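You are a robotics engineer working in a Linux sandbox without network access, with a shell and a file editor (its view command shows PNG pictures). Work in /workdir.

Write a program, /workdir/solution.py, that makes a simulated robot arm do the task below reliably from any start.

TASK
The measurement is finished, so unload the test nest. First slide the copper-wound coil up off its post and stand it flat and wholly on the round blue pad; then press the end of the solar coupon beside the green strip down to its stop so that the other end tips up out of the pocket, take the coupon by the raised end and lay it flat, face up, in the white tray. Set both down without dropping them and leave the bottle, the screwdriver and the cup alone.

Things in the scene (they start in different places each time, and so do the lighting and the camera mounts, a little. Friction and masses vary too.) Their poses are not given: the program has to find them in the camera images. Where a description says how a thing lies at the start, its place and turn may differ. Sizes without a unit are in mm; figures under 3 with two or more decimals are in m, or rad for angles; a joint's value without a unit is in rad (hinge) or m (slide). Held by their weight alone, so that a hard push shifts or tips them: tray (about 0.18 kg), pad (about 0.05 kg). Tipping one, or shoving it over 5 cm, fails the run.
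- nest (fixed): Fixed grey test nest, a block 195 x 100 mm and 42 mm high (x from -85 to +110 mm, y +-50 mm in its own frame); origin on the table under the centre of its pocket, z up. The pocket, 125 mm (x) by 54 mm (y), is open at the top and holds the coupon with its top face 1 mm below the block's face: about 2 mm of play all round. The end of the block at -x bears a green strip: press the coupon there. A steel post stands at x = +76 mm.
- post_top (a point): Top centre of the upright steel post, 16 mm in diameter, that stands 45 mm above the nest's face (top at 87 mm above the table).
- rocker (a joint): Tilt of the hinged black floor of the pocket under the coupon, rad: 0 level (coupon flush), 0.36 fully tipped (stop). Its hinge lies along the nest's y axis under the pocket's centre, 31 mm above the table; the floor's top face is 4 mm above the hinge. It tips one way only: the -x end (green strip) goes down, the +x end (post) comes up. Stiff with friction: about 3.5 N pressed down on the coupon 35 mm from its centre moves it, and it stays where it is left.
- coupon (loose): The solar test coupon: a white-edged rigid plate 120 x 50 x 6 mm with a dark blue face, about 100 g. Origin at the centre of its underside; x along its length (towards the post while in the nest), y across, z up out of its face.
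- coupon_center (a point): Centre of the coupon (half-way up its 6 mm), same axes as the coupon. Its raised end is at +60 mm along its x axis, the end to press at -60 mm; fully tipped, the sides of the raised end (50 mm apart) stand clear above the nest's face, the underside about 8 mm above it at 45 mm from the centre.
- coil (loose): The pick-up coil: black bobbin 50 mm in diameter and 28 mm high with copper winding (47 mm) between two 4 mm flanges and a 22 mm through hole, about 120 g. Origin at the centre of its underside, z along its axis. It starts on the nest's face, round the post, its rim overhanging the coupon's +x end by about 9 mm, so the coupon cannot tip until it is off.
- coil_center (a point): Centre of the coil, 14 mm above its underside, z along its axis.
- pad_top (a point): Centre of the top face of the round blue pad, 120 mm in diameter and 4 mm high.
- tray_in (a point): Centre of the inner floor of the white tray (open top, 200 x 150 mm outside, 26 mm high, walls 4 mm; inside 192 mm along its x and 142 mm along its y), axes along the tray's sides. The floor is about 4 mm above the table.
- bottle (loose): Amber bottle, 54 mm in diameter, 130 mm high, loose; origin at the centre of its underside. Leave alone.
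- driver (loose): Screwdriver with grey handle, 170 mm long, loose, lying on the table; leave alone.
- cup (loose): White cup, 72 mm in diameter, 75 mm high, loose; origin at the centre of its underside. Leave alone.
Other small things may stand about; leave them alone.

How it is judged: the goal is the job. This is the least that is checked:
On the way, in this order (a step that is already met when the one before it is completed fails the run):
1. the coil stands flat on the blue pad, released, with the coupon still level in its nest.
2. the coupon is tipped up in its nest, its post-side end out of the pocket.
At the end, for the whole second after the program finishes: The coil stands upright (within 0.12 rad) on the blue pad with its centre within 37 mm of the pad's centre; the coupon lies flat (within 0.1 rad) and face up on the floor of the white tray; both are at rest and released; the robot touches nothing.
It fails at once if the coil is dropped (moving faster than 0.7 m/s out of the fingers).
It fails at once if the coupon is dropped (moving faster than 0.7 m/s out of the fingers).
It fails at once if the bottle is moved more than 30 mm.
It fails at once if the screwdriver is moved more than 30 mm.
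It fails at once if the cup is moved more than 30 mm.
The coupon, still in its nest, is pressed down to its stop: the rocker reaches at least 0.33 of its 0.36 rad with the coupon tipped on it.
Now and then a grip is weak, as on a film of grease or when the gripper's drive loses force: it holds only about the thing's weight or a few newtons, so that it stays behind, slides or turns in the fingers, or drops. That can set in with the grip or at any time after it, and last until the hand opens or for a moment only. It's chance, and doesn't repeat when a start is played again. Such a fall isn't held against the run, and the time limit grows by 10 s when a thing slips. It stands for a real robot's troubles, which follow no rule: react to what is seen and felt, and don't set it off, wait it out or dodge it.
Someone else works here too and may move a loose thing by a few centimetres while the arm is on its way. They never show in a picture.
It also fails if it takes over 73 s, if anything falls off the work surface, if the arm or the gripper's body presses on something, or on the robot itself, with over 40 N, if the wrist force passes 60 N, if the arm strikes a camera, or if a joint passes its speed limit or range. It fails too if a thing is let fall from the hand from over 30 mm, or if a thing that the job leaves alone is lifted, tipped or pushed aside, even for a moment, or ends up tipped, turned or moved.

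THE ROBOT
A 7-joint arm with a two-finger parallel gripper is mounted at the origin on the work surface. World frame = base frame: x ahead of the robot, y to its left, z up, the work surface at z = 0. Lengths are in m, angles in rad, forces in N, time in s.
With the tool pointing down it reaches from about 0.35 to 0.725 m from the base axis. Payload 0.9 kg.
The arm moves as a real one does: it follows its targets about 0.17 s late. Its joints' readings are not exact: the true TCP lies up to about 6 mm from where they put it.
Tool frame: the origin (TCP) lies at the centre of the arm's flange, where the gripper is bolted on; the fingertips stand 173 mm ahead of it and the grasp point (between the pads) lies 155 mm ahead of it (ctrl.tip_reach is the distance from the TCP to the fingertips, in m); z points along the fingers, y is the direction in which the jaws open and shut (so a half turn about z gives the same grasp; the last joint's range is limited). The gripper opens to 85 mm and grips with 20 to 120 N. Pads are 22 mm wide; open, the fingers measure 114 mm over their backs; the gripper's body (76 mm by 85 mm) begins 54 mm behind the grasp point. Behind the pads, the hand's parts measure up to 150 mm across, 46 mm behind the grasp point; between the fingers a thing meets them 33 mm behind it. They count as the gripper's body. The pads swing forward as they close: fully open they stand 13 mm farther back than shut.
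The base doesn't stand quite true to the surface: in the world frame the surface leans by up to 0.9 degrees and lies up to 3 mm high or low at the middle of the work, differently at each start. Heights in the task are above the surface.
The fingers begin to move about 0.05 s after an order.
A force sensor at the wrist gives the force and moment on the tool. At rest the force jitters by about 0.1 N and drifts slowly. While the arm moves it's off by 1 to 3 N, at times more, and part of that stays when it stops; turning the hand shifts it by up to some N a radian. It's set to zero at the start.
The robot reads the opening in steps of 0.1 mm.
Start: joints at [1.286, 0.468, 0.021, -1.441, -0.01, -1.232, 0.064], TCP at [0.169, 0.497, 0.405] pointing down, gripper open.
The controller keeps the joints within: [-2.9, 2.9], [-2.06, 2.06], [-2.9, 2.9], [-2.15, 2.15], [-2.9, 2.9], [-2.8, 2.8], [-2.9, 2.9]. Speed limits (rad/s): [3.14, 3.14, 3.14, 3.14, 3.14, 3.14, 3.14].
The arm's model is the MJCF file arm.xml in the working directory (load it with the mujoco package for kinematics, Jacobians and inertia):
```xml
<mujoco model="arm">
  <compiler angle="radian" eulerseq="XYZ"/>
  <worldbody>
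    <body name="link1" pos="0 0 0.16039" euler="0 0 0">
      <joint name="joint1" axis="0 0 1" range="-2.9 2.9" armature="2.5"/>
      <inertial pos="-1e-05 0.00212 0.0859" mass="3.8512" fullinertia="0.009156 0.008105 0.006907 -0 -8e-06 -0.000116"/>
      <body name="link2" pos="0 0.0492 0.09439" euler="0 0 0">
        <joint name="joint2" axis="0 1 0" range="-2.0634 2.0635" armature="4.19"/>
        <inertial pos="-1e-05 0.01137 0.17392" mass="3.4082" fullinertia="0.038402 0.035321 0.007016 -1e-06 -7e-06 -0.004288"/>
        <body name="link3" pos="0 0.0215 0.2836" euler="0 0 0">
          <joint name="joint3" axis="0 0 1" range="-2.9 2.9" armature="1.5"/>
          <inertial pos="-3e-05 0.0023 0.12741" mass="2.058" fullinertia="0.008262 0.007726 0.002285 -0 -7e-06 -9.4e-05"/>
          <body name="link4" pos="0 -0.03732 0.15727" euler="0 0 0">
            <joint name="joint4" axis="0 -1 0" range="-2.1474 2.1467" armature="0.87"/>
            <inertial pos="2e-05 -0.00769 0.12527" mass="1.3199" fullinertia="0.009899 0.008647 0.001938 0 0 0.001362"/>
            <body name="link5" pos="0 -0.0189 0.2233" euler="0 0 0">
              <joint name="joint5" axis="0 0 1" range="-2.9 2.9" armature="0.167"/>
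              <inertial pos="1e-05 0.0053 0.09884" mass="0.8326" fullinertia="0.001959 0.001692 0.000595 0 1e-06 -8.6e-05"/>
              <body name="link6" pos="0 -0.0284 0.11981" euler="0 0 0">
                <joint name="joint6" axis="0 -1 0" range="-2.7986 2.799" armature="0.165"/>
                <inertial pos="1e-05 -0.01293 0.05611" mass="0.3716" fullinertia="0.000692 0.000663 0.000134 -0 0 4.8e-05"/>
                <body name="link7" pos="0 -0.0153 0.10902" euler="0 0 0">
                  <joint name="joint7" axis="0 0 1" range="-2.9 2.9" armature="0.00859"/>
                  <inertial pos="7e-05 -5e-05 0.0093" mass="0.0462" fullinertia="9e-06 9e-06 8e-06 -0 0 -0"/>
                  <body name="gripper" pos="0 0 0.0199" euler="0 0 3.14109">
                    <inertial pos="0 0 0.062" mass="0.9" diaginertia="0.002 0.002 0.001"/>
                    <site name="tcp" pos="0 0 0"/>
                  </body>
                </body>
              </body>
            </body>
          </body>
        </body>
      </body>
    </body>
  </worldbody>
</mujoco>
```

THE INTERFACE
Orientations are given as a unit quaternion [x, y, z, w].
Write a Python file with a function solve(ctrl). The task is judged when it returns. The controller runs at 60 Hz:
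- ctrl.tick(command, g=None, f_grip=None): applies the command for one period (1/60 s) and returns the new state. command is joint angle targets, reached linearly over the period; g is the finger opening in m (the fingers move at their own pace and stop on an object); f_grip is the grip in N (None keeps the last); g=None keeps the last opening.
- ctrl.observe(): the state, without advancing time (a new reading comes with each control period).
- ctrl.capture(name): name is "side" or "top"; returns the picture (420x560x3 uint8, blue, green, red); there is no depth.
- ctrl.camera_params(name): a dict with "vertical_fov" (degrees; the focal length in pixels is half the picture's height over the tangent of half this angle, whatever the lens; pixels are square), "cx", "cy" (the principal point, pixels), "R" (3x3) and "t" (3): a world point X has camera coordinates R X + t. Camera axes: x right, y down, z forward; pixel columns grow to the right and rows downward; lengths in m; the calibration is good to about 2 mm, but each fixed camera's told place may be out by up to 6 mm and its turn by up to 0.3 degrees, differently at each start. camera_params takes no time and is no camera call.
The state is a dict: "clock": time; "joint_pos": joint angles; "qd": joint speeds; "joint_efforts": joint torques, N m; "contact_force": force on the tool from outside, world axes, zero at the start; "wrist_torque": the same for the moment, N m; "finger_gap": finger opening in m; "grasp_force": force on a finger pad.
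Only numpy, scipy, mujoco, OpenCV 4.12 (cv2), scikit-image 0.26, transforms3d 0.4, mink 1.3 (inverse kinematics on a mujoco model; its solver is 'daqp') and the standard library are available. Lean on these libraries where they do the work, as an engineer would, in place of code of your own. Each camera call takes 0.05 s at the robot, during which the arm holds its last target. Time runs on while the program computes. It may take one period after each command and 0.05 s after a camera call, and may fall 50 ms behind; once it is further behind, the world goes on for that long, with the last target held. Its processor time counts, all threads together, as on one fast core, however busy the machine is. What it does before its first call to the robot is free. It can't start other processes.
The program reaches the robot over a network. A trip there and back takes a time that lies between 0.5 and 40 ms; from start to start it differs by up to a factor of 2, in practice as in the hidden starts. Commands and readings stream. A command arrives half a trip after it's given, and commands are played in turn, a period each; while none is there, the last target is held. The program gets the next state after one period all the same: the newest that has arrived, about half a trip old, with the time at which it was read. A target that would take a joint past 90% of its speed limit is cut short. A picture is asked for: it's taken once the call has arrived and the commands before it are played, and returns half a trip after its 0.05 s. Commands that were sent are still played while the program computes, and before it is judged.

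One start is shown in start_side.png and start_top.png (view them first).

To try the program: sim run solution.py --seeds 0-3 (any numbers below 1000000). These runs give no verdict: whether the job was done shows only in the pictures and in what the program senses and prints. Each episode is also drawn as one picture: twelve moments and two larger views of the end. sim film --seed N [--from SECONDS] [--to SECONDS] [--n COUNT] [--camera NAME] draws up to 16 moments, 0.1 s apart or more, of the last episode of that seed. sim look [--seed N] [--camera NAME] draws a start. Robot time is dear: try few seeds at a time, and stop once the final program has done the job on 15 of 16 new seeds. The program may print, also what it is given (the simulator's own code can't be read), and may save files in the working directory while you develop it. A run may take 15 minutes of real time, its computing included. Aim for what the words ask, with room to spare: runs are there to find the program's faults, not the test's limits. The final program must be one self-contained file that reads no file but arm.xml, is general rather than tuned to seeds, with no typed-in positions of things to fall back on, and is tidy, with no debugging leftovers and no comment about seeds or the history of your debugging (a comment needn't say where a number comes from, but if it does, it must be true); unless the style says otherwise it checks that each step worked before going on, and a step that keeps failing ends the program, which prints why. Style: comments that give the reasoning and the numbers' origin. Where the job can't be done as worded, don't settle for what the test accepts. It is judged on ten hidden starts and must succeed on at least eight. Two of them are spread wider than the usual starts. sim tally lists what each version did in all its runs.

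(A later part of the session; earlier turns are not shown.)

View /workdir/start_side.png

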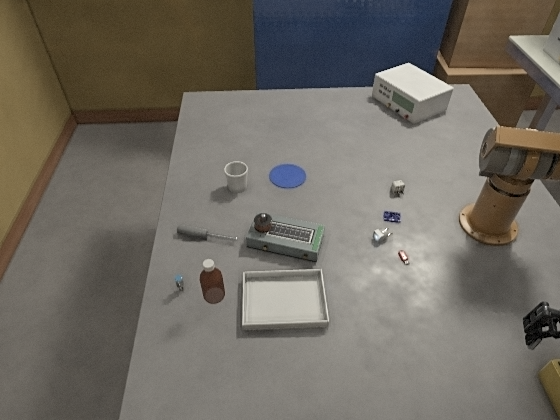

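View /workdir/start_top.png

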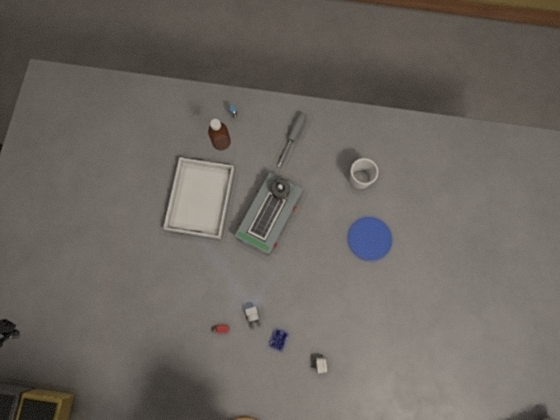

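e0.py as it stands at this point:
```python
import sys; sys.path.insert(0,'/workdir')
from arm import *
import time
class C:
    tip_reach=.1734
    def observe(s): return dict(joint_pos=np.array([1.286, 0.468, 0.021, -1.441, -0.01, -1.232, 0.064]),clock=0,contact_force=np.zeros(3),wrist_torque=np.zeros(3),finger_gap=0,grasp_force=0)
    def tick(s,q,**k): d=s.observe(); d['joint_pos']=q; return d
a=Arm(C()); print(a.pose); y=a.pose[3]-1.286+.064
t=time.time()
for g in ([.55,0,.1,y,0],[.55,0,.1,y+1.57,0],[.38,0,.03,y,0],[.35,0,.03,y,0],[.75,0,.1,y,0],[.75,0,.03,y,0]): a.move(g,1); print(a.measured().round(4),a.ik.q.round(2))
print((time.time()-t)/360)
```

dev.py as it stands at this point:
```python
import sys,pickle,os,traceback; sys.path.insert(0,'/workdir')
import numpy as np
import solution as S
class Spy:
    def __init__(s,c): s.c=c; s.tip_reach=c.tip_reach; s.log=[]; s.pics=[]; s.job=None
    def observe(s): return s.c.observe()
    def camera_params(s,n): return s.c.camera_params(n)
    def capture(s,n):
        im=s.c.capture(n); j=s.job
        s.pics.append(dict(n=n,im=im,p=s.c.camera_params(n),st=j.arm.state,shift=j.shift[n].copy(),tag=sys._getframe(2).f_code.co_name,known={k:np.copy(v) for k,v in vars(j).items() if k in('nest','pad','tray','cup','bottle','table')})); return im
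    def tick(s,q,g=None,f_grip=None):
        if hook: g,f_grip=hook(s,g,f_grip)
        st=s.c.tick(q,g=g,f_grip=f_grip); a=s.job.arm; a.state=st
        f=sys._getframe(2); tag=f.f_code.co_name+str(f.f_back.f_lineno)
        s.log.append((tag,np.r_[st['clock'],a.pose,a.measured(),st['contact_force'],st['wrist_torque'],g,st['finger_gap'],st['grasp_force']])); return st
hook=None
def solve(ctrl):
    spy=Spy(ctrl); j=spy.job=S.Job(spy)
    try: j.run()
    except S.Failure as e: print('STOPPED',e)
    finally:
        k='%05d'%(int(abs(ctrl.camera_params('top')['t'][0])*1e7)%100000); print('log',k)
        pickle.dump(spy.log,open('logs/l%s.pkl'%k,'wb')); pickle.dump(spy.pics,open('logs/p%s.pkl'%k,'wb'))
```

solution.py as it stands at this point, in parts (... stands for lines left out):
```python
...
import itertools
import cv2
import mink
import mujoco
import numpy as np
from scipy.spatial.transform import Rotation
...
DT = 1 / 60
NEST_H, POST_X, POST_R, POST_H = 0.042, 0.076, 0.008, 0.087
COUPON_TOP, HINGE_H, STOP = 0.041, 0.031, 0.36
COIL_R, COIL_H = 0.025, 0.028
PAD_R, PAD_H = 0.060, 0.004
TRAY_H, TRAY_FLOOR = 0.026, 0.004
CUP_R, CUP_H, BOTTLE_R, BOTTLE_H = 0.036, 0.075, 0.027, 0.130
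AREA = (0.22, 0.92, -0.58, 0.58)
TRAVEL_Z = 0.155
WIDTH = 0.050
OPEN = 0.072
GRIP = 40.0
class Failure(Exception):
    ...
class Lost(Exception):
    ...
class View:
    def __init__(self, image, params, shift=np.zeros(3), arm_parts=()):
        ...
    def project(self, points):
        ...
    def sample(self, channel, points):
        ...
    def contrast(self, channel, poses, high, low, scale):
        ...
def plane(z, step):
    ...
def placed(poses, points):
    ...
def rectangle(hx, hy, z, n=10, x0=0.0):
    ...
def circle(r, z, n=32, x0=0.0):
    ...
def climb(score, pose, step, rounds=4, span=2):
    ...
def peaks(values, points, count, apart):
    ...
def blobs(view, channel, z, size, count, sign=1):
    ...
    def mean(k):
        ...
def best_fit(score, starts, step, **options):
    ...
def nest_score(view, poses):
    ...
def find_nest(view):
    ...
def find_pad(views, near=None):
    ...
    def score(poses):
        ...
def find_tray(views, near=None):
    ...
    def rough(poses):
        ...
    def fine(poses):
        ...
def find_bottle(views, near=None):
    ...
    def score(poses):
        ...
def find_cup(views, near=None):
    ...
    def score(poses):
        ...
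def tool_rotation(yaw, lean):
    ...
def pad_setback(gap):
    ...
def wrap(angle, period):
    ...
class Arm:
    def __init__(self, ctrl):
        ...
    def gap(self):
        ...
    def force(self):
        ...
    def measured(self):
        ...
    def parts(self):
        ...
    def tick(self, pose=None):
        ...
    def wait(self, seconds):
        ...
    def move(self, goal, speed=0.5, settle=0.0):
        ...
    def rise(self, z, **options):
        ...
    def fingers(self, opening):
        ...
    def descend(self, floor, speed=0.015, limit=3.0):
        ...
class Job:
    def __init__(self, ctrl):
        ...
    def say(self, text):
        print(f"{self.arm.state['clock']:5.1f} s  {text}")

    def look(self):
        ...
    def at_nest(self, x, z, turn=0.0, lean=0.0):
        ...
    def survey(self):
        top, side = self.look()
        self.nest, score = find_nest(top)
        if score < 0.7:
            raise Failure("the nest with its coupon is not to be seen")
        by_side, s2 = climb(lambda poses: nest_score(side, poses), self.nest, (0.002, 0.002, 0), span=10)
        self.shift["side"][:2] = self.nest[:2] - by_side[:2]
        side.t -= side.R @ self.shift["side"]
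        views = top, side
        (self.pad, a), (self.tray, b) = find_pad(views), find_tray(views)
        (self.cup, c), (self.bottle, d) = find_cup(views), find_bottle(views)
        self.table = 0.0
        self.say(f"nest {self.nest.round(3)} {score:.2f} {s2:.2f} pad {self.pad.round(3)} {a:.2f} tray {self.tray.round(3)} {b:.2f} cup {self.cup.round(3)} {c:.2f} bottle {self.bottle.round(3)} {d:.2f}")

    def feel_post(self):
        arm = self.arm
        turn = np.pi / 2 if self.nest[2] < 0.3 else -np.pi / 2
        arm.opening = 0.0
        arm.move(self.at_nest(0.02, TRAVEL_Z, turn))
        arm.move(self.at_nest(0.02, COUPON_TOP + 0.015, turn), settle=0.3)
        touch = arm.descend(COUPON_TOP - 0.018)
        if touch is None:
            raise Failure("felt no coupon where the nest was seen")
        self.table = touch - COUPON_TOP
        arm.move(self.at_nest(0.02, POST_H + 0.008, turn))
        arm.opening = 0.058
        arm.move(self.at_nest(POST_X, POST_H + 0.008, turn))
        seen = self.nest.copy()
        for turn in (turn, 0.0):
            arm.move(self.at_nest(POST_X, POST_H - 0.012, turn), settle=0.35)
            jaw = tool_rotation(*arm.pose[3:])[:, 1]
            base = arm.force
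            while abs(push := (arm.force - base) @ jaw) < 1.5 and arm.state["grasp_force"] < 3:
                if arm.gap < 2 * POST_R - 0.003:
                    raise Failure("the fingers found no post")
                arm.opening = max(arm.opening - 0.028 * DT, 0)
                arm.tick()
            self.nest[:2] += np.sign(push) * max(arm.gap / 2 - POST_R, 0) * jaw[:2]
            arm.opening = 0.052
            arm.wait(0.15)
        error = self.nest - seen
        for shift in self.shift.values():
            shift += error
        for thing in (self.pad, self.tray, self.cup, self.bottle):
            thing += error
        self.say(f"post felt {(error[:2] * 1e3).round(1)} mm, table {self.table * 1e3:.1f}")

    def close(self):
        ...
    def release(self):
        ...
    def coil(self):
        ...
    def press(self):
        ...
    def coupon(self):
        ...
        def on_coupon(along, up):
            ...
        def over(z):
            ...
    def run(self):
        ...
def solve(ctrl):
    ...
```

```bash
cd /workdir; cp solution.py v1.py; cat > solution.py <<'E'
"""Unload the test nest: the coil onto the blue pad, then the coupon into the white tray.

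The cameras find the things by fitting their known outlines. Camera and arm together can be
over a centimetre out, while the pocket leaves only a few millimetres round the fingers, so the
arm first ties itself to the picture by touch: a tap on the coupon gives the height, two pinches
of the fixed post give x and y. Everything is set down by feel, because the table leans.

A pose is [x, y, z, yaw, lean] in m and rad; a positive lean raises the thing's own +x end.
The hand's pose is that of its shut fingertips, with the jaws along its y axis.
"""
import itertools

import cv2
import mink
import mujoco
import numpy as np
from scipy.spatial.distance import cdist
from scipy.spatial.transform import Rotation

cv2.setNumThreads(1)  # the time of all threads counts, so more of them gain nothing

# Sizes from the task description.
DT = 1 / 60
NEST_H, POST_X, POST_R, POST_H = 0.042, 0.076, 0.008, 0.087
HINGE_H, ROCKER_STOP = 0.031, 0.36
COUPON_TOP, COUPON_HALF = 0.041, 0.060
COIL_R, COIL_H = 0.025, 0.028
PAD_R, PAD_H = 0.060, 0.004
TRAY_H, TRAY_FLOOR, TRAY_INSIDE = 0.026, 0.004, np.array([0.096, 0.071])
CUP_R, CUP_H, BOTTLE_R, BOTTLE_H = 0.036, 0.075, 0.027, 0.130
WIDTH = 0.050       # of the coil and of the coupon alike
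RAISED_END = 0.045  # from the coupon's centre to where its tipped end has room for the pads

AREA = (0.22, 0.92, -0.58, 0.58)  # x and y limits of the search: the table in front of the arm
TRAVEL_Z = 0.160    # clears the bottle; a coupon hanging 100 mm from the fingers clears the nest
OPEN = 0.072        # 11 mm to spare on each side, yet the fingers' backs stay over the nest
SQUEEZE = 0.040     # gives full grip on 50 mm, but can't clamp the post if the coil stays behind
TABLE_DOUBT = 0.014  # 0.9 degrees of lean over 0.5 m from the nest, plus the arm's 6 mm
TIP_DEPTH = 0.0055  # fingertips below the coupon's mid-plane: 2.5 mm past its underside
TRIES = 4


class Failure(Exception):
    """A step that could not be done; it ends the program."""


class Slipped(Exception):
    """The thing in the hand got away or had to be let go; it must be found and taken again."""


# ------------------------------------------------------------------ geometry

def pose(x, y, z=0.0, yaw=0.0, lean=0.0):
    return np.array([x, y, z, yaw, lean])


def placed(poses, points):
    """A thing's own points (N x 3) in the scene, for each of its poses (M x 5): M x N x 3."""
    px, py, pz, yaw, lean = np.atleast_2d(poses).T[:, :, None]
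    x, y, z = np.atleast_2d(points).T
    x, z = x * np.cos(lean) - z * np.sin(lean), x * np.sin(lean) + z * np.cos(lean)
    c, s = np.cos(yaw), np.sin(yaw)
    return np.dstack([px + c * x - s * y, py + s * x + c * y, pz + z])


def shifted(start, x=0.0, z=0.0):
    """The pose moved along its own x and z axes."""
    return np.r_[placed(start, [x, 0, z])[0, 0], start[3:]]


def local_xy(frame, points):
    c, s = np.cos(frame[3]), np.sin(frame[3])
    return (points[..., :2] - frame[:2]) @ np.array([[c, -s], [s, c]])


def apart(a, b):
    return np.linalg.norm(a[:2] - b[:2])


def nearest_turn(yaw, to):
    """Of yaw and its half turns, the one nearest to another yaw."""
    return to + (yaw - to + np.pi / 2) % np.pi - np.pi / 2


def rectangle(hx, hy, z, n=10, x0=0.0):
    """Points along the four sides, short of the corners, and their outward normals."""
    u, one = np.linspace(-0.85, 0.85, n), np.ones(n)
    normals = np.repeat([[0, 1, 0], [0, -1, 0], [1, 0, 0], [-1, 0, 0]], n, 0)
    return np.c_[x0 + hx * np.r_[u, u, one, -one], hy * np.r_[one, -one, u, u], np.full(4 * n, z)], normals


def circle(r, z, n=24, x0=0.0):
    angle = np.arange(n) * 2 * np.pi / n
    normals = np.c_[np.cos(angle), np.sin(angle), np.zeros(n)]
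    return r * normals + [x0, 0, z], normals


# ------------------------------------------------------------------ pictures

class View:
    """One picture as log-brightness and log-colour ratios, whose steps don't depend on the light."""

    def __init__(self, image, params, shift, arm_parts):
        self.focal = image.shape[0] / 2 / np.tan(np.radians(params["vertical_fov"]) / 2)
        self.centre = np.array([params["cx"], params["cy"]])
        self.R = np.array(params["R"])
        self.t = np.array(params["t"]) - self.R @ shift
        b, g, r = cv2.split(image.astype(np.float32) + 10)  # the offset calms noise in dark pixels
        light, blue = np.log((b + g + r) / 3), np.log(b / r)
        # "pale" is low on the black and copper coil, against the grey table and the blue pad alike.
        self.channels = {"light": light, "blue": blue, "pale": light + blue,
                         "green": np.log(g / np.maximum(b, r)), "red": np.log(r / g)}
        # What lies outside the picture or behind the arm counts neither for nor against a fit.
        self.seen = np.zeros_like(b)
        self.seen[2:-2, 2:-2] = 1
        for start, end, radius in arm_parts:
            for point in np.linspace(start, end, 12):
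                depth = max((self.R @ point + self.t)[2], 0.1)
                cv2.circle(self.seen, self.project(point).round().astype(int).tolist(),
                           round(self.focal * radius / depth), 0, -1)

    def project(self, points):
        c = points @ self.R.T + self.t
        return self.centre + self.focal * c[..., :2] / np.maximum(c[..., 2:], 0.05)

    def sample(self, channel, points):
        """The channel's value at each scene point, and whether the point is in sight."""
        uv = self.project(points).astype(np.float32)
        return [cv2.remap(image, uv, None, cv2.INTER_LINEAR, borderMode=cv2.BORDER_REPLICATE)
                for image in (self.channels[channel], self.seen)]

    def contrast(self, channel, poses, high, low, scale):
        """Per pose, how well the points `high` outshine the points `low`: -1 to 1.

        Steps larger than `scale` saturate, so a bit of glare can't outweigh a whole outline.
        """
        a, a_seen = self.sample(channel, placed(poses, high))
        b, b_seen = self.sample(channel, placed(poses, low))
        return (np.tanh((a - b) / scale) * a_seen * b_seen).mean(1)


def climb(score, start, step, span=2, rounds=3):
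    """Coarse-to-fine grid search; `step` has one entry per pose entry, 0 to hold it."""
    step = np.array(step, float)
    for _ in range(rounds):
        moves = itertools.product(*[range(-span, span + 1) if s else (0,) for s in step])
        poses = start + np.array(list(moves)) * step
        scores = score(poses)
        start, step, span = poses[scores.argmax()], step / 2.5, 2
    return start, scores.max()


def best_fit(score, starts, step, **options):
    return max((climb(score, start, step, **options) for start in starts), key=lambda fit: fit[1])


def plane(z, step):
    x, y = np.meshgrid(np.arange(*AREA[:2], step), np.arange(*AREA[2:], step), indexing="ij")
    return np.dstack([x, y, np.full_like(x, z)])


def peaks(values, points, count, spacing):
    values, found = values.copy(), []
    for _ in range(count):
        best = points[np.unravel_index(values.argmax(), values.shape)]
        found.append(pose(*best[:2]))
        values[np.linalg.norm(points - best, axis=2) < spacing] = -np.inf
    return found


def blobs(view, channel, z, size, count, sign=1):
    """Places where a patch of this size stands out most from its surroundings."""
    points = plane(z, 0.004)
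    value, seen = view.sample(channel, points)
    n = round(size / 0.004) | 1
    inner, outer = (cv2.blur(value * seen, (k, k)) / (cv2.blur(seen, (k, k)) + 1e-3) for k in (n, 3 * n))
    return peaks(sign * (inner - outer) * cv2.blur(seen, (n, n)), points, count, size)


def nest_score(view, poses):
    # Measured in the pictures: the strip is 14 x 90 mm at x = -75 mm, the white edge 4 to 5 mm wide.
    p, n = rectangle(0.007, 0.045, NEST_H, x0=-0.075)
    score = view.contrast("green", poses, p - 0.003 * n, p + 0.003 * n, 0.3)
    p, n = rectangle(0.0575, 0.023, COUPON_TOP, n=20)
    clear_of_coil = p[:, 0] < 0.042
    p, n = p[clear_of_coil], n[clear_of_coil]
    return score + sum(view.contrast("light", poses, p, p + d * n, 1) for d in (-0.005, 0.004))


def find_nest(view):
    """The green strip gives the axis; the coupon's edge tells on which side of it the nest lies."""
    points = plane(NEST_H, 0.003)
    green = cv2.GaussianBlur(view.sample("green", points)[0], (0, 0), 1)
    peak = np.unravel_index(cv2.blur(green, (7, 7)).argmax(), green.shape)
    labels = cv2.connectedComponents((green > (green[peak] + np.median(green)) / 2).astype(np.uint8))[1]
    strip = points[labels == labels[peak]][:, :2]
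    middle = strip.mean(0)
    across = np.linalg.eigh((strip - middle).T @ (strip - middle))[1][:, 0]
    starts = [pose(*(middle + 0.075 * d), yaw=np.arctan2(d[1], d[0])) for d in (across, -across)]
    return best_fit(lambda poses: nest_score(view, poses), starts, (0.002, 0.002, 0, 0.025, 0), rounds=5)


def find_pad(views, near=None):
    p, n = circle(PAD_R, PAD_H, 48)

    def score(poses):
        return sum(v.contrast("blue", poses, p - 0.005 * n, p + 0.005 * n, 0.4) for v in views)

    starts = blobs(views[0], "blue", PAD_H, 0.09, 2) if near is None else [near]
    return best_fit(score, starts, (0.005, 0.005, 0, 0, 0), span=16)


def find_tray(views, near=None):
    """The bright floor gives a rough place, the thin rim an exact one; glare patches have no rim."""
    p, n = rectangle(0.098, 0.073, TRAY_H, n=6)
    rim, out = rectangle(0.098, 0.073, TRAY_H, n=16)

    def rough(poses):
        return sum(v.contrast("light", poses, p - inset * n, p + 0.009 * n, 0.2)
                   for v in views for inset in (0.0, 0.025))

    def fine(poses):
        return sum(v.contrast("light", poses, rim, rim + 0.006 * out, 0.3) for v in views)

    if near is None:
        starts = [climb(rough, pose(*spot[:2], yaw=yaw), (0.008, 0.008, 0, np.pi / 18, 0), span=4, rounds=2)[0]
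                  for spot in blobs(views[0], "light", TRAY_FLOOR, 0.13, 4) for yaw in (0, np.pi / 2)]
    else:
        starts = [near, climb(rough, near, (0.009, 0.009, 0, 0.07, 0), span=7, rounds=2)[0]]
    return best_fit(fine, starts, (0.003, 0.003, 0, 0.03, 0), span=4)


def find_bottle(views):
    """An amber body under a white cap."""
    body, n = circle(0.012, 0.05, 16)
    cap, _ = circle(0.006, BOTTLE_H, 16)

    def score(poses):
        return sum(v.contrast("red", poses, body, body + 0.045 * n, 0.2)
                   + v.contrast("light", poses, cap, body, 0.6) for v in views)

    return best_fit(score, blobs(views[0], "red", 0.05, 0.045, 3), (0.005, 0.005, 0, 0, 0), span=6, rounds=2)


def find_cup(views):
    """A thin bright ring at the height of the rim."""
    p, n = circle(CUP_R - 0.002, CUP_H)

    def score(poses):
        return sum(v.contrast("light", poses, p, p + 0.007 * n, 0.2)
                   + 0.5 * v.contrast("light", poses, p, p - 0.007 * n, 0.2) for v in views)

    points = plane(CUP_H, 0.003)
    light = views[0].sample("light", points)[0]
    ridge = np.tanh((light - cv2.blur(light, (7, 7))) / 0.05)
    ring = cv2.circle(np.zeros((27, 27), np.float32), (13, 13), round((CUP_R - 0.002) / 0.003), 1, 1)
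    return best_fit(score, peaks(cv2.filter2D(ridge, -1, ring), points, 4, 0.05), (0.002, 0.002, 0, 0, 0))


def fit_coil(views, start, span):
    """A coil standing flat: a dark outline with copper on the side that faces the camera."""
    rim, n = circle(COIL_R, 0.0)

    def score(poses):
        total = 0
        for v in views:
            towards = -v.R.T @ v.t - start[:3]
            facing = n @ towards / np.linalg.norm(towards[:2])
            # The outline follows the lower flange on the near side and the upper on the far side.
            outline = rim + np.outer(facing < 0, [0, 0, COIL_H])
            winding, normal = rim[facing > 0.5] + [0, 0, COIL_H / 2], n[facing > 0.5]
            total = (total + v.contrast("pale", poses, outline + 0.004 * n, outline - 0.004 * n, 0.5)
                     + 0.5 * v.contrast("red", poses, winding - 0.003 * normal, winding + 0.03 * normal, 0.2))
        return total

    return climb(score, start, (0.004, 0.004, 0, 0, 0), span=span)


def coupon_score(views, poses):
    """A coupon (posed by its centre) face up: a white edge round a dark face."""
    p, n = rectangle(0.0575, 0.023, 0.003, n=12)
    p, n = np.r_[p[:24], p[24::2]], np.r_[n[:24], n[24::2]]  # half as many points on the short sides
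    # The outer step weighs less because it vanishes over the white tray.
    return sum(v.contrast("light", poses, p, p - 0.005 * n, 0.5)
               + 0.4 * v.contrast("light", poses, p, p + 0.005 * n, 0.5) for v in views)


# ------------------------------------------------------------------ the arm

def pad_setback(gap):
    """How far the pads stand behind the shut fingertips: an arc that gives the stated 13 mm at 85 mm."""
    return 0.0572 - np.sqrt(0.0575 ** 2 - (gap / 2 - 0.0055) ** 2)


def tool_rotation(hand):
    return Rotation.from_euler("ZY", [hand[3], -hand[4]]).as_matrix() * [1, -1, -1]


class Arm:
    """Moves the fingertips in the pictures' frame; `offset` is that frame's origin as the arm reads it."""

    def __init__(self, ctrl):
        self.model = mujoco.MjModel.from_xml_path("arm.xml")
        self.model.jnt_range[3, 1] = -0.2  # the elbow must not pass through straight at full reach
        self.data = mujoco.MjData(self.model)
        self.ik = mink.Configuration(self.model)
        self.task = mink.FrameTask("tcp", "site", position_cost=1.0, orientation_cost=0.3, lm_damping=1e-3)
        self.posture = mink.PostureTask(self.model, cost=[0, 0, 0.01, 0, 0, 0, 0])  # keeps the elbow up
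        self.posture.set_target(np.zeros(7))
        self.limits = [mink.ConfigurationLimit(self.model, min_distance_from_limits=0.03)]
        self.ctrl, self.reach = ctrl, ctrl.tip_reach
        self.offset = np.zeros(3)
        self.state = ctrl.observe()
        self.ik.update(np.array(self.state["joint_pos"]))
        self.target = self.measured()
        self.opening, self.grip, self.carrying = self.gap, 20.0, False

    @property
    def gap(self):
        return self.state["finger_gap"]

    @property
    def force(self):
        return np.array(self.state["contact_force"])

    def measured(self):
        self.data.qpos[:] = self.state["joint_pos"]
        mujoco.mj_kinematics(self.model, self.data)
        R = self.data.site_xmat[0].reshape(3, 3)
        yaw, pitch, _ = Rotation.from_matrix(R * [1, -1, -1]).as_euler("ZYX")
        return pose(*(self.data.site_xpos[0] + self.reach * R[:, 2] - self.offset), yaw, -pitch)

    def parts(self):
        """The arm and fingers as capsules (start, end, radius), to mask them in the pictures."""
        tip = self.measured()[:3]
        shoulder, elbow, wrist = (self.data.body(f"link{i}").xpos - self.offset for i in (2, 4, 6))
        _, y, z = self.data.site_xmat[0].reshape(3, 3).T
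        parts = [(shoulder, elbow, 0.085), (elbow, wrist, 0.06), (wrist, tip - 0.12 * z, 0.048)]
        for side in (y, -y):
            knuckle = tip - 0.06 * z + (self.gap / 2 + 0.012) * side
            parts += [(tip - 0.10 * z + 0.03 * side, knuckle, 0.022),
                      (knuckle, tip - 0.012 * z + (self.gap / 2 + 0.004) * side, 0.013)]
        return parts

    def correct(self, error):
        """Take into account that the scene lies `error` from where the arm expected it."""
        self.offset = self.offset + error
        self.target = self.target - pose(*error)

    def tick(self, target=None):
        if target is not None:
            self.target = target
            R = tool_rotation(target)
            flange = target[:3] + self.offset - self.reach * R[:, 2]
            self.task.set_target(mink.SE3.from_rotation_and_translation(mink.SO3.from_matrix(R), flange))
            for _ in range(2):
                velocity = mink.solve_ik(self.ik, [self.task, self.posture], DT, "daqp",
                                         damping=1e-6, limits=self.limits)
                self.ik.integrate_inplace(velocity, DT)
        self.state = self.ctrl.tick(self.ik.q, g=self.opening, f_grip=self.grip)
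        if self.carrying and self.gap < SQUEEZE + 0.002:
            self.carrying = False
            raise Slipped("the fingers closed on nothing")

    def wait(self, seconds):
        for _ in range(round(seconds / DT)):
            self.tick()

    def move(self, goal, speed=0.5, settle=0.0):
        """A straight minimum-jerk move; `settle` lets the arm, which lags by 0.17 s, arrive.

        Such a move peaks at 1.875 times its mean speed and at an acceleration of 5.8 d / T^2.
        Limits: `speed`, 1.2 m/s^2, 2 rad/s of yaw (the joints allow 3.14) and 0.8 rad/s of lean.
        """
        start, change = self.target, goal - self.target
        distance = np.linalg.norm(change[:3])
        seconds = max(0.2, np.sqrt(5.8 * distance / 1.2),
                      1.875 * max(distance / speed, abs(change[3]) / 2.0, abs(change[4]) / 0.8))
        for u in np.linspace(0, 1, int(seconds / DT) + 2)[1:]:
            self.tick(start + change * u ** 3 * (10 - 15 * u + 6 * u * u))
        self.wait(settle)

    def to_height(self, z, **options):
        self.move(pose(*self.target[:2], z, *self.target[3:]), **options)

    def fingers(self, opening):
        self.opening = opening
        self.wait(0.1 + abs(self.gap - opening) / 0.14)  # they were seen to move at about 0.15 m/s

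    def descend(self, lowest, speed=0.015, limit=3.0):
        """Go down until something pushes back; returns the height of the touch, or None.

        Against the nest the arm showed about 8 N/mm, so with its lag this has to be slow.
        """
        base = self.force[2]
        while self.target[2] > lowest:
            self.tick(self.target - pose(0, 0, speed * DT))
            if self.force[2] - base > limit:
                touch = self.measured()[2]
                # The target has run ahead into the surface: take it back to where the arm is.
                self.tick(pose(*self.target[:2], touch + 0.0003, *self.target[3:]))
                return touch
            base += 0.02 * (self.force[2] - base)  # follows the sensor's drift
        return None

    def grasp(self, grip):
        """Close on a 50 mm thing; if the pads feel a weak grip, take it afresh while it still rests."""
        self.grip = grip
        for _ in range(3):
            self.fingers(WIDTH + 0.010)
            while self.opening > SQUEEZE:  # gently, so that the thing is centred and not struck
                self.opening = max(self.opening - 0.04 * DT, SQUEEZE)
                self.tick()
            self.wait(0.15)
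            if self.gap < SQUEEZE + 0.002:
                raise Slipped("there was nothing between the fingers")
            if self.state["grasp_force"] > 0.6 * grip:
                break
        self.carrying = True

    def release(self):
        self.carrying = False
        self.opening = self.gap
        while self.opening < WIDTH + 0.005:  # slowly, so that the thing settles between the pads
            self.opening += 0.02 * DT
            self.tick()
        self.fingers(WIDTH + 0.014)


# ------------------------------------------------------------------ the job

class Job:
    def __init__(self, ctrl):
        self.ctrl, self.arm = ctrl, Arm(ctrl)
        self.shift = {"top": np.zeros(3), "side": np.zeros(3)}
        self.nest = self.pad = self.tray = self.cup = self.bottle = None

    def say(self, text):
        print(f"{self.arm.state['clock']:5.1f} s  {text}")

    # ---- looking

    def look(self):
        parts = self.arm.parts()
        images = {name: self.ctrl.capture(name) for name in self.shift}
        return [View(image, self.ctrl.camera_params(name), self.shift[name], parts)
                for name, image in images.items()]

    def look_from_aside(self, site):
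        """Swing the arm out of the top camera's way, and where possible out of the side camera's."""
        bearing = np.arctan2(site[1], site[0])
        bearing += -0.8 if bearing > -0.3 else 0.9
        self.arm.to_height(max(self.arm.target[2], TRAVEL_Z))
        self.arm.move(pose(0.5 * np.cos(bearing), 0.5 * np.sin(bearing), 0.22, bearing), settle=0.3)
        return self.look()

    def survey(self):
        """Find everything. Each least score is about half the lowest that a true fit was seen to get."""
        top, side = self.look()
        self.nest, score = find_nest(top)
        if score < 0.6:
            raise Failure("the nest with its coupon is not to be seen")
        # The fixed nest ties the side camera to the top one.
        by_side, _ = climb(lambda poses: nest_score(side, poses), self.nest, (0.002, 0.002, 0, 0, 0), span=11)
        self.shift["side"] = (self.nest - by_side)[:3]
        side.t = side.t - side.R @ self.shift["side"]
        for name, finder in (("pad", find_pad), ("tray", find_tray), ("cup", find_cup), ("bottle", find_bottle)):
            found, score = finder((top, side))
            if score < 0.65 and name in ("pad", "tray"):
                raise Failure(f"the {name} is not to be seen")
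            setattr(self, name, found)

    def find_again(self, name, finder, views):
        """Someone may have moved the pad or the tray while the arm was on its way."""
        old, hand = getattr(self, name), self.arm.target
        found, score = finder(views, old)
        self.say(f"DBG {name} {score:.2f}")
        if score < 0.3:
            found, score = finder(self.look_from_aside(old))
            if score < 0.5:
                raise Failure(f"the {name} is no longer to be seen")
            self.arm.move(pose(*hand[:2], max(hand[2], TRAVEL_Z), *hand[3:]))
            self.arm.move(hand)
        if apart(found, old) > 0.01:
            self.say(f"the {name} lies {apart(found, old) * 1000:.0f} mm from where it was")
        setattr(self, name, found)

    def support(self, place):
        """The height of whatever a thing at this place would rest on."""
        if np.all(np.abs(local_xy(shifted(self.nest, 0.0125), place)) < [0.0975, 0.05]):
            return NEST_H
        if np.all(np.abs(local_xy(self.tray, place)) < TRAY_INSIDE):
            return TRAY_FLOOR
        return PAD_H if apart(place, self.pad) < PAD_R else 0.0

    def obstacles(self):
        """Points on the top outlines of the cup, the bottle, the post, the nest and the tray."""
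        outlines = ((self.cup, circle(CUP_R, CUP_H)), (self.bottle, circle(BOTTLE_R, BOTTLE_H)),
                    (self.nest, circle(POST_R, POST_H, 8, POST_X)),
                    (self.nest, rectangle(0.0975, 0.05, NEST_H, 16, 0.0125)),
                    (self.tray, rectangle(0.1, 0.075, TRAY_H, 16)))
        return np.concatenate([placed(where, points)[0] for where, (points, _) in outlines])

    def tallest_beside(self, start, end, margin):
        """The height of the cup or the bottle if it stands within `margin` of this path, else 0."""
        path = np.linspace(start[:2], end[:2], 30)
        return max([0.0] + [height for thing, radius, height in
                            ((self.cup, CUP_R, CUP_H), (self.bottle, BOTTLE_R, BOTTLE_H))
                            if cdist(path, [thing[:2]]).min() < radius + margin])

    def roomy_yaw(self, place, preferred):
        """The yaw at which the fingers (45 mm out) and knuckles (70 mm out, 55 mm up) have most room."""
        points = self.obstacles()

        def merit(yaw):
            room = 0.05  # enough even if a neighbour has been moved since it was seen
            for out, up in ((0.045, 0.006), (0.070, 0.055)):
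                sides = placed(pose(*place[:3], yaw), [[0, out, 0], [0, -out, 0]])[0]
                room = cdist(sides[:, :2], points[points[:, 2] > place[2] + up, :2]).min(initial=room)
            return room - 0.003 * abs(yaw - preferred)

        bearing = np.arctan2(place[1], place[0])
        return max((nearest_turn(preferred + turn, bearing) for turn in np.arange(12) * np.pi / 12), key=merit)

    # ---- tying the arm to the picture

    def at_nest(self, x, z, turn=0.0):
        return shifted(self.nest, x, z) + pose(0, 0, yaw=turn)

    def feel_nest(self):
        arm = self.arm
        across = np.pi / 2 if self.nest[3] < 0.3 else -np.pi / 2
        # Tap the coupon on the post's side of the hinge, where it can't tip, and short of the coil.
        arm.opening = 0.0
        arm.move(self.at_nest(0.02, TRAVEL_Z, across))
        arm.move(self.at_nest(0.02, COUPON_TOP + 0.015, across), settle=0.3)
        touch = arm.descend(COUPON_TOP - 0.02)
        if touch is None:
            raise Failure("felt no coupon where the nest was seen")
        arm.correct([0, 0, touch - COUPON_TOP])
        arm.move(self.at_nest(0.02, POST_H + 0.008, across))
        arm.opening = 0.058
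        arm.move(self.at_nest(POST_X, POST_H + 0.008, across))
        # A pinch only counts if the post stood within the pads' width, which the other pinch shows.
        previous = None
        for turn in (across, 0.0) * 2:
            error = self.pinch_post(turn)
            if previous is not None and error is not None and error < 0.011:
                self.say(f"nest felt {np.round(arm.offset * 1000, 1)} mm from where it was seen")
                return
            previous = error
        raise Failure("the fingers could not find the post")

    def pinch_post(self, turn):
        """Close slowly round the 17 mm of post above the coil. The first pad to touch tells the side,
        and the gap at that moment the distance. Returns that distance, or None if nothing was felt."""
        arm = self.arm
        arm.move(self.at_nest(POST_X, POST_H - 0.012, turn), settle=0.35)
        jaw, base, error = tool_rotation(arm.target)[:, 1], arm.force, None
        while error is None and arm.gap > 2 * POST_R - 0.003:
            arm.opening = max(arm.opening - 0.028 * DT, 0.0)
            arm.tick()
            push = (arm.force - base) @ jaw
            if abs(push) > 1.5 or arm.state["grasp_force"] > 3:
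                error = max(arm.gap / 2 - POST_R, 0.0)
                arm.correct(np.sign(push) * error * jaw)
        arm.opening = 0.054
        arm.wait(0.2)
        return error

    def take_from_surface(self, hand, top, grip):
        """Take a thing that lies somewhere after a fall: feel down beside it for what it rests on."""
        arm = self.arm
        arm.opening = OPEN
        arm.to_height(max(arm.target[2], TRAVEL_Z))
        arm.move(pose(*hand[:2], TRAVEL_Z, *hand[3:]))
        arm.move(pose(*hand[:2], top + 0.008, *hand[3:]), settle=0.3)
        touch = arm.descend(hand[2] - pad_setback(OPEN) - TABLE_DOUBT, speed=0.02)
        if touch is None:  # it is propped up, with room under it
            arm.to_height(hand[2] - pad_setback(WIDTH) - 0.004, settle=0.2)
        elif touch + pad_setback(OPEN) > hand[2] + TABLE_DOUBT:
            raise Slipped("a finger came down on something")
        else:  # the pads swing forward as they close; they should end 1 mm above the surface
            arm.to_height(touch + pad_setback(OPEN) - pad_setback(WIDTH - 0.002) + 0.001, settle=0.2)
        arm.grasp(grip)

    # ---- the coil

    def take_coil(self, coil):
        arm = self.arm
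        if apart(coil, self.at_nest(POST_X, 0)) < 0.012:
            arm.opening = OPEN
            if apart(arm.target, coil) > 0.015 or abs(arm.target[3] - self.nest[3]) > 0.1:
                arm.to_height(TRAVEL_Z)
                arm.move(self.at_nest(POST_X, TRAVEL_Z))
            arm.fingers(OPEN)
            # The tips end 3 mm above the nest, so the pads hold both flanges.
            arm.move(self.at_nest(POST_X, NEST_H + 0.003 - pad_setback(WIDTH)), settle=0.2)
            arm.grasp(30.0)
        else:
            yaw = self.roomy_yaw(coil, np.arctan2(coil[1], coil[0]))
            self.take_from_surface(pose(*coil[:3], yaw), coil[2] + COIL_H, 30.0)
        # Slowly, as the hole has 3 mm of play; high enough even if the coil has slid down the pads.
        arm.to_height(POST_H + COIL_H, speed=0.1)

    def stand_coil_on_pad(self):
        arm = self.arm

        def over_pad(z):
            return pose(*self.pad[:2], z, self.roomy_yaw(self.pad, arm.target[3]))

        hover = PAD_H + COIL_H + TABLE_DOUBT
        # Half the hand's 150 mm, and 30 mm in case a neighbour has been moved.
        tallest = max(self.tallest_beside(arm.target, self.pad, 0.105),
                      POST_H if apart(arm.target, self.at_nest(POST_X, 0)) > 0.02 else 0.0)
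        if tallest:
            arm.to_height(max(tallest + COIL_H, arm.target[2]))
            arm.move(over_pad(arm.target[2]), speed=0.35)
        arm.move(over_pad(hover), speed=0.35, settle=0.25)
        self.find_again("pad", find_pad, self.look())
        arm.move(over_pad(hover), settle=0.2)
        if (arm.descend(PAD_H + TABLE_DOUBT, speed=0.025) is None
                and arm.descend(PAD_H - TABLE_DOUBT) is None):
            raise Failure("felt no pad under the coil")
        arm.wait(0.1)
        arm.release()

    def find_coil(self, site):
        """Look where the coil should be, then, with the arm out of the way, everywhere."""
        views = self.look()
        coil, score = fit_coil(views, pose(*site[:2], self.support(site)), span=6)
        self.say(f"DBG coil {score:.2f} {coil.round(3)}")
        if score < 0.7:
            views = self.look_from_aside(site)
            spots = blobs(views[0], "pale", COIL_H, 0.045, 8, sign=-1) + [site, self.at_nest(POST_X, 0)]
            fits = [fit_coil(views, pose(*spot[:2], self.support(spot)), span=5) for spot in spots]
            coil, score = max((fit for fit in fits if apart(fit[0], self.bottle) > 0.045), key=lambda fit: fit[1])
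            self.say(f"DBG coil {[round(float(f[1]), 2) for f in fits]} {coil.round(3)}")
            if score < 0.9:
                raise Failure("the coil is not to be seen standing flat anywhere")
        pad, score = find_pad(views, self.pad)
        if score > 0.3:
            self.pad = pad
        return coil

    def on_pad(self, coil):
        return apart(coil, self.pad) < PAD_R - COIL_R - 0.008  # wholly on it, with 8 mm to spare

    def move_coil(self, coil):
        for _ in range(TRIES):
            try:
                self.take_coil(coil)
                self.stand_coil_on_pad()
            except Slipped as how:
                self.say(f"lost the coil: {how}")
                self.arm.fingers(OPEN)
            site = self.arm.measured()
            self.arm.to_height(TRAVEL_Z, settle=0.2)
            coil = self.find_coil(site)
            if self.on_pad(coil):
                self.say(f"the coil stands {apart(coil, self.pad) * 1000:.0f} mm from the pad's centre")
                return
        raise Failure("the coil could not be stood on the pad")

    # ---- the coupon

    def in_pocket(self, tilt):
        """The coupon on the rocker: its centre is 4 + 3 mm from the hinge."""
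        return shifted(self.at_nest(0, HINGE_H) + pose(0, 0, lean=tilt), z=0.007)

    def pocket_score(self, views, tilt):
        """How well the coupon is seen in the pocket at this tilt, within its play."""
        return climb(lambda poses: coupon_score(views, poses), self.in_pocket(tilt),
                     (0.002, 0.002, 0, 0.015, 0), rounds=2)[1]

    def tip_coupon(self):
        """Press with the shut fingers: 22 mm wide, they stay 7 mm clear of the pocket's end."""
        arm, x = self.arm, -0.044
        # Where the tips' inner edge meets the face of a coupon that is at its stop.
        at_stop = HINGE_H + 0.010 / np.cos(ROCKER_STOP) + (x + 0.011) * np.tan(ROCKER_STOP)
        arm.opening = 0.0
        arm.to_height(max(arm.target[2], TRAVEL_Z))
        arm.move(self.at_nest(x, TRAVEL_Z))
        for limit in (10.0, 14.0, 18.0):  # well over the 3.5 N that moves the rocker: the stop is reached
            arm.move(self.at_nest(x, COUPON_TOP + 0.004), settle=0.3)
            base = arm.force[2]
            while arm.force[2] - base < limit and arm.target[2] > at_stop - 0.009:
                arm.tick(arm.target - pose(0, 0, 0.009 * DT))
            push, depth = arm.force[2] - base, COUPON_TOP - arm.measured()[2]
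            arm.move(self.at_nest(x, POST_H + 0.018), settle=0.15)
            views = self.look()
            tipped, level = self.pocket_score(views, ROCKER_STOP), self.pocket_score(views, 0.0)
            self.say(f"DBG pocket {tipped:.2f} {level:.2f}")
            if push >= limit and depth > COUPON_TOP - at_stop - 0.002 and tipped > level:
                self.say(f"the coupon is at its stop: {depth * 1000:.1f} mm down under {push:.0f} N")
                return
        raise Failure("the coupon would not tip to its stop")

    def droop(self, views, held_at):
        """How far the coupon has swung down between the pads, or None if it is not seen near level."""
        pivot = shifted(self.arm.measured(), z=pad_setback(WIDTH) + TIP_DEPTH)

        def score(pivots):
            return coupon_score(views, np.c_[placed(pivots, [-held_at, 0, 0])[:, 0], pivots[:, 3:]])

        fit, best = climb(score, pivot + pose(0, 0, lean=0.2), (0.0015, 0, 0.0015, 0, 0.06), span=6, rounds=2)
        self.say(f"DBG droop {best:.2f} {(fit - pivot).round(3)}")
        return fit[4] - pivot[4] if best > 0.35 else None

    def take_raised_end(self):
        """Take the tipped coupon by its sides, the hand square to its face, and draw it out."""
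        arm = self.arm
        hold = shifted(self.in_pocket(ROCKER_STOP), RAISED_END, -TIP_DEPTH - pad_setback(WIDTH))
        # Its low end nearly touches the pocket's wall, so it first goes 5 mm along its own length.
        free = shifted(hold, 0.005, 0.004)
        arm.opening = OPEN
        if apart(arm.target, hold) > 0.1:
            arm.move(pose(*hold[:2], TRAVEL_Z, hold[3]))
        arm.move(shifted(hold, z=0.05))
        arm.move(hold, settle=0.3)
        arm.grasp(50.0)
        arm.move(free, speed=0.025)
        arm.to_height(free[2] + 0.02, speed=0.06, settle=0.15)
        droop = self.droop(self.look(), RAISED_END)
        if droop is not None and droop > 0.1:  # its low end still rests on the rocker: lay it back
            arm.move(free, speed=0.05)
            arm.move(hold, speed=0.025, settle=0.2)
            arm.release()
            arm.move(shifted(hold, z=0.05))
            raise Slipped("it turned in the fingers and was laid back")
        # Away from the post only once the low end, 28 mm below the nest's face, is out of the pocket.
        arm.move(pose(*free[:2], free[2] + 0.045, free[3], 0.25), speed=0.15)
        arm.move(self.at_nest(0.02, TRAVEL_Z))
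        return RAISED_END

    def take_fallen_coupon(self, coupon):
        """Take it by the middle if it lies flat, else by the higher end, whichever way the wrist allows."""
        if coupon[4] < 0:
            coupon = coupon * [1, 1, 1, 1, -1] + pose(0, 0, yaw=np.pi)
        along = RAISED_END if coupon[4] > 0.1 else 0.0
        hand = shifted(coupon, along, -0.003)
        yaw = nearest_turn(hand[3], np.arctan2(hand[1], hand[0]))
        sign = np.sign(np.cos(yaw - hand[3]))
        self.take_from_surface(pose(*hand[:3], yaw, sign * hand[4]), hand[2] + 0.012, 50.0)
        self.arm.to_height(self.arm.target[2] + 0.03, speed=0.08)
        self.arm.move(pose(*self.arm.target[:2], TRAVEL_Z, yaw))
        return sign * along

    def lay_coupon_in_tray(self, held_at):
        """`held_at`: how far the pads are from the coupon's centre, along the hand's x axis."""
        arm = self.arm
        side, length = np.copysign(1, held_at), abs(held_at) + COUPON_HALF

        def over_tray(z):
            hand = shifted(pose(*self.tray[:2], z, nearest_turn(self.tray[3], arm.target[3])), held_at)
            # Near the end of the arm's reach, use 20 of the 36 mm that the tray has to spare.
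            outward = np.cos(hand[3] - np.arctan2(hand[1], hand[0]))
            hand = shifted(hand, -outward * np.clip(np.hypot(*hand[:2]) - 0.71, 0, 0.02))
            # This lean brings the free end to the floor together with the fingertips.
            return hand + pose(0, 0, lean=side * 0.025)

        z = max(TRAVEL_Z, self.tallest_beside(arm.target, over_tray(0), 0.05) + length + 0.01)
        if z > TRAVEL_Z:
            arm.to_height(z)
        arm.move(over_tray(z), speed=0.4, settle=0.25)
        views = self.look()
        droop = self.droop(views, held_at)
        self.find_again("tray", find_tray, views)
        hang = length if droop is None else length * np.sin(max(side * droop, 0) + 0.05)
        arm.grip = 25.0  # still ample for 1 N of weight, but the floor can now turn it level in the pads
        low = TRAY_FLOOR + TABLE_DOUBT
        if apart(arm.target, over_tray(z)) > 0.01:
            arm.move(over_tray(z))
        arm.move(over_tray(low + hang), speed=0.2, settle=0.3)
        touch = arm.descend(low + 0.006, speed=0.025, limit=1.2)
        if touch is not None:
            self.say(f"the coupon hangs {(touch - TRAY_FLOOR) * 1000:.0f} mm; rolling it down on its end")
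            self.roll_down(over_tray(low), side, length, touch)
        if arm.descend(TRAY_FLOOR - TABLE_DOUBT, limit=3.5) is None:
            raise Failure("felt no tray under the coupon")
        arm.wait(0.1)
        arm.release()

    def roll_down(self, goal, side, length, touch):
        """Lay down a hanging coupon face up: stand its end on the floor and take the hand round it."""
        arm, speed = self.arm, 0.035
        level = pose(*goal[:4])

        def slope(z):
            return np.arcsin(np.clip((z + TIP_DEPTH - TRAY_FLOOR) / length, 0, 0.97))

        back = -side * length * (1 - np.cos(slope(touch)))
        arm.to_height(touch + 0.005)
        arm.move(pose(*shifted(level, back)[:2], touch + 0.005, *goal[3:]), settle=0.3)
        base = arm.force[2]
        for _ in range(round(9 / DT)):
            z = arm.target[2]
            if z <= goal[2]:
                return
            # About 2 N on the floor keeps the end in place; the hand sinks faster under less.
            sink = np.clip(1.5 - (arm.force[2] - base) / 4, -1, 1.5)
            back = side * min(side * back + speed * DT * np.sin(slope(z)), 0.01)
            arm.tick(pose(*shifted(level, back)[:2], z - speed * DT * np.cos(slope(z)) * sink, *goal[3:]))
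        raise Failure("the hanging coupon would not lie down")

    def in_tray(self, coupon):
        """Level, with every corner inside the walls (3 mm allowed for the picture's error)."""
        corners = placed(coupon, [[x, y, 0] for x in (-COUPON_HALF, COUPON_HALF) for y in (-WIDTH / 2, WIDTH / 2)])
        return abs(coupon[4]) < 0.1 and np.all(np.abs(local_xy(self.tray, corners[0])) < TRAY_INSIDE + 0.003)

    def find_coupon(self, site):
        """Search the whole table, with the arm out of the way. Returns None if it is in its pocket."""
        views = self.look_from_aside(site)
        self.find_again("tray", find_tray, views)

        def score(poses):
            return coupon_score(views, poses)

        spots = blobs(views[0], "light", 0.02, 0.045, 10, sign=-1) + [site, self.nest]
        starts = [climb(lambda poses: coupon_score(views[:1], poses),
                        pose(*spot[:2], self.support(spot) + 0.003, yaw), (0.005, 0.005, 0, 0.11, 0), span=7, rounds=2)
                  for spot in spots if apart(spot, site) < 0.25 for yaw in (0, np.pi / 2)]
        starts = [start for start, _ in sorted(starts, key=lambda fit: -fit[1])[:3]]
        flat, flat_score = best_fit(score, starts, (0.002, 0.002, 0, 0.03, 0))
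        propped, propped_score = best_fit(score, starts, (0.002, 0.002, 0.008, 0.03, 0.12), span=3, rounds=4)
        tipped, level = self.pocket_score(views, ROCKER_STOP), self.pocket_score(views, 0.0)
        self.say(f"DBG coupon {flat.round(3)} {flat_score:.2f} {propped.round(3)} {propped_score:.2f} {tipped:.2f} {level:.2f}")
        if max(propped_score, tipped, level) < 0.8:
            raise Failure("the coupon is not to be seen face up anywhere")
        if max(tipped, level) > 0.9 * propped_score:
            if level > tipped:
                self.tip_coupon()
            return None
        return propped if abs(propped[4]) > 0.1 and propped_score > 1.1 * flat_score else flat

    def move_coupon(self):
        arm, coupon = self.arm, None
        for _ in range(TRIES):
            try:
                held_at = self.take_raised_end() if coupon is None else self.take_fallen_coupon(coupon)
                self.lay_coupon_in_tray(held_at)
                site = shifted(pose(*arm.target[:2], TRAY_FLOOR + 0.003, arm.target[3]), -held_at)
                arm.to_height(TRAVEL_Z, settle=0.2)
                views = self.look()
                coupon, score = climb(lambda poses: coupon_score(views, poses), site,
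                                      (0.003, 0.003, 0, 0.03, 0), span=6)
                self.say(f"DBG laid {score:.2f} {(coupon - site).round(3)}")
                if score < 0.45 or not self.in_tray(coupon):
                    coupon = self.find_coupon(site)
            except Slipped as how:
                self.say(f"lost the coupon: {how}")
                arm.fingers(OPEN)
                coupon = self.find_coupon(arm.measured())
            if coupon is not None and self.in_tray(coupon):
                self.say(f"the coupon lies face up {apart(coupon, self.tray) * 1000:.0f} mm from the tray's centre")
                return
        raise Failure("the coupon could not be laid in the tray")

    def run(self):
        self.survey()
        self.feel_nest()
        self.move_coil(self.at_nest(POST_X, NEST_H))
        self.tip_coupon()
        self.move_coupon()
        coil = self.find_coil(self.pad)
        if not self.on_pad(coil):
            self.move_coil(coil)
        self.say("done")


def solve(ctrl):
    job = Job(ctrl)
    try:
        job.run()
    except Failure as why:
        job.say(f"stopped: {why}")
E
sed -i 's/a\.pose/a.target/; s/,.table.)/)/' dev.py; sed -i "s/shift=j.shift\[n\].copy(),/shift=j.shift[n].copy(),off=j.arm.offset.copy(),/; s/if k in('nest','pad','tray','cup','bottle')/if v is not None and k in('nest','pad','tray','cup','bottle')/" dev.py
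cat > e0.py <<'E'
from solution import *
class C:
    tip_reach=.1734
    q=np.array([1.286, 0.468, 0.021, -1.441, -0.01, -1.232, 0.064]); v=0
    def observe(s): return dict(joint_pos=s.q,clock=0,contact_force=np.zeros(3),finger_gap=0,grasp_force=0)
    def tick(s,q,**k): s.v=max(s.v,np.abs(q-s.q).max()*60); s.q=q.copy(); return s.observe()
for n in [(.41,0,0),(.38,0,0),(.36,.05,.7),(.38,0,-.8),(.67,.05,0),(.66,.15,.8)]:
    c=C(); j=Job(c); j.nest=pose(n[0],n[1],0,n[2]); a=j.arm; r=[]
    for g in (j.at_nest(.02,.16,1.57 if n[2]<.3 else -1.57),j.at_nest(.076,.075),j.at_nest(-.044,.16),j.at_nest(-.044,.028),j.at_nest(-.044,.1),shifted(j.in_pocket(.36),.045,-.008)):
        a.move(g); r.append(np.abs((a.measured()-g)*[1e3,1e3,1e3,100,100]).max().round(1))
    print(n,r,a.ik.q.round(2),round(c.v,2))
for g in (pose(.7,.3,.16),pose(.72,.3,.16),pose(.72,.3,.0),pose(.5,0,.16)): c.v=0;a.move(g,.4); print((a.measured()-g).round(3),c.v)
E
python e0.py; sim run dev.py --seeds 8,12,13,14 | grep -v drawn
```

```text
(0.41, 0, 0) [np.float64(0.0), np.float64(0.0), np.float64(0.0), np.float64(0.2), np.float64(0.0), np.float64(0.2)] [ 0.25  0.55 -0.25 -2.12  0.71 -0.17 -0.63] 1.97
(0.38, 0, 0) [np.float64(0.0), np.float64(0.0), np.float64(0.0), np.float64(0.5), np.float64(0.4), np.float64(0.8)] [ 0.44  0.62 -0.57 -2.12  1.26 -0.33 -1.16] 2.47
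(0.36, 0.05, 0.7) [np.float64(0.0), np.float64(0.0), np.float64(0.1), np.float64(0.6), np.float64(0.5), np.float64(1.1)] [ 0.51  0.65 -0.65 -2.12  1.34 -0.61 -1.87] 2.46
(0.38, 0, -0.8) [np.float64(0.0), np.float64(0.0), np.float64(0.0), np.float64(0.3), np.float64(0.2), np.float64(0.3)] [ 0.68  0.72 -0.64 -2.12  0.45 -0.23  0.58] 1.86
(0.67, 0.05, 0) [np.float64(0.0), np.float64(0.0), np.float64(0.0), np.float64(0.0), np.float64(0.0), np.float64(0.0)] [ 0.13  0.87 -0.   -1.37 -0.09 -0.54  0.2 ] 1.97
(0.66, 0.15, 0.8) [np.float64(0.0), np.float64(0.0), np.float64(0.0), np.float64(0.0), np.float64(0.0), np.float64(0.0)] [ 0.21  0.9   0.   -1.26  0.31 -0.71 -0.79] 1.94
[-0.002 -0.001 -0.001 -0.     0.005] 5.89892849236302
[ 0.065 -0.015  0.208 -0.722 -0.32 ] 128.45772650778963
[-0.    -0.    -0.    -0.     0.001] 144.67669991527015
[-0. -0.  0. -0. -0.] 1.4654374610103482
seed 8: ran (40.47 s, 0.37 s of it while the program computed)
  peaks (forces smoothed over 0.04 s; joint_speed as a share of its limit): {'wrist_N': 19.36, 'joint_speed': 0.57}; upsets: ['pad was moved 16 mm at 15.9 s']
  printed:
     11.3 s  nest felt [-3.   4.4 -2.5] mm from where it was seen
     17.0 s  DBG pad 0.69
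     17.0 s  the pad lies 16 mm from where it was
     21.5 s  DBG coil 1.01 [ 0.51  -0.219  0.004  0.     0.   ]
     21.5 s  the coil stands 4 mm from the pad's centre
     27.1 s  DBG pocket 0.83 0.24
     27.1 s  the coupon is at its stop: 12.7 mm down under 10 N
     30.9 s  DBG droop 0.25 [-0.002  0.    -0.001  0.    -0.04 ]
     33.5 s  DBG droop 0.95 [-0.004  0.     0.001  0.     0.044]
     33.5 s  DBG tray 1.05
     38.9 s  DBG laid 1.70 [-0.002  0.001  0.     0.005  0.   ]
     38.9 s  the coupon lies face up 2 mm from the tray's centre
     38.9 s  DBG coil 2.11 [ 0.51  -0.219  0.004  0.     0.   ]
     38.9 s  done
    log 89055
seed 12: ran (40.7 s, 0.38 s of it while the program computed)
  peaks (forces smoothed over 0.04 s; joint_speed as a share of its limit): {'wrist_N': 16.43, 'joint_speed': 0.57}
  printed:
     12.1 s  nest felt [-0.8  0.5 -2.8] mm from where it was seen
     17.4 s  DBG pad 1.00
     22.1 s  DBG coil 1.97 [0.546 0.31  0.004 0.    0.   ]
     22.1 s  the coil stands 4 mm from the pad's centre
     27.6 s  DBG pocket 1.13 0.35
     27.6 s  the coupon is at its stop: 13.8 mm down under 10 N
     31.5 s  DBG droop 0.71 [-0.001  0.    -0.002  0.    -0.004]
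     33.9 s  DBG droop 0.62 [-0.004  0.     0.002  0.     0.02 ]
     33.9 s  DBG tray 0.75
     39.1 s  DBG laid 0.72 [-0.003 -0.003  0.     0.002  0.   ]
     39.1 s  the coupon lies face up 4 mm from the tray's centre
     39.1 s  DBG coil 2.28 [0.547 0.31  0.004 0.    0.   ]
     39.1 s  done
    log 80190
seed 13: ran (41.44 s, 0.37 s of it while the program computed)
  peaks (forces smoothed over 0.04 s; joint_speed as a share of its limit): {'wrist_N': 15.98, 'joint_speed': 0.57}; upsets: ['pad was moved 32 mm at 1.8 s']
  printed:
     12.0 s  nest felt [-4.  -0.  -3.8] mm from where it was seen
     17.4 s  DBG pad 1.02
     17.4 s  the pad lies 33 mm from where it was
     21.9 s  DBG coil 2.03 [0.537 0.326 0.004 0.    0.   ]
     21.9 s  the coil stands 3 mm from the pad's centre
     27.3 s  DBG pocket 0.90 0.23
     27.3 s  the coupon is at its stop: 12.1 mm down under 10 N
     31.2 s  DBG droop 0.68 [ 0.001  0.    -0.006  0.    -0.064]
     34.6 s  DBG droop 0.46 [-0.004  0.     0.001  0.    -0.004]
     34.6 s  DBG tray 0.85
     39.8 s  DBG laid 0.77 [-0.003  0.001  0.     0.005  0.   ]
     39.8 s  the coupon lies face up 3 mm from the tray's centre
     39.8 s  DBG coil 2.16 [0.537 0.326 0.004 0.    0.   ]
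     39.8 s  done
    log 59531
seed 14: ran (42.23 s, 0.38 s of it while the program computed)
  peaks (forces smoothed over 0.04 s; joint_speed as a share of its limit): {'wrist_N': 15.63, 'joint_speed': 0.57}
  printed:
     12.2 s  nest felt [ 1.6 -3.  -3.5] mm from where it was seen
     18.0 s  DBG pad 0.75
     22.4 s  DBG coil 1.28 [ 0.418 -0.199  0.004  0.     0.   ]
     22.4 s  the coil stands 2 mm from the pad's centre
     27.7 s  DBG pocket 0.89 0.36
     27.7 s  the coupon is at its stop: 13.4 mm down under 10 N
     31.6 s  DBG droop 0.62 [-0.002  0.    -0.001  0.    -0.004]
     35.0 s  DBG droop 1.07 [-0.004  0.    -0.001  0.     0.02 ]
     35.0 s  DBG tray 1.17
     35.0 s  the tray lies 11 mm from where it was
     40.6 s  DBG laid 1.89 [-0.002  0.001  0.    -0.017  0.   ]
     40.6 s  the coupon lies face up 3 mm from the tray's centre
     40.6 s  DBG coil 1.21 [ 0.417 -0.202  0.004  0.     0.   ]
     40.6 s  done
    log 90874
4 run
```

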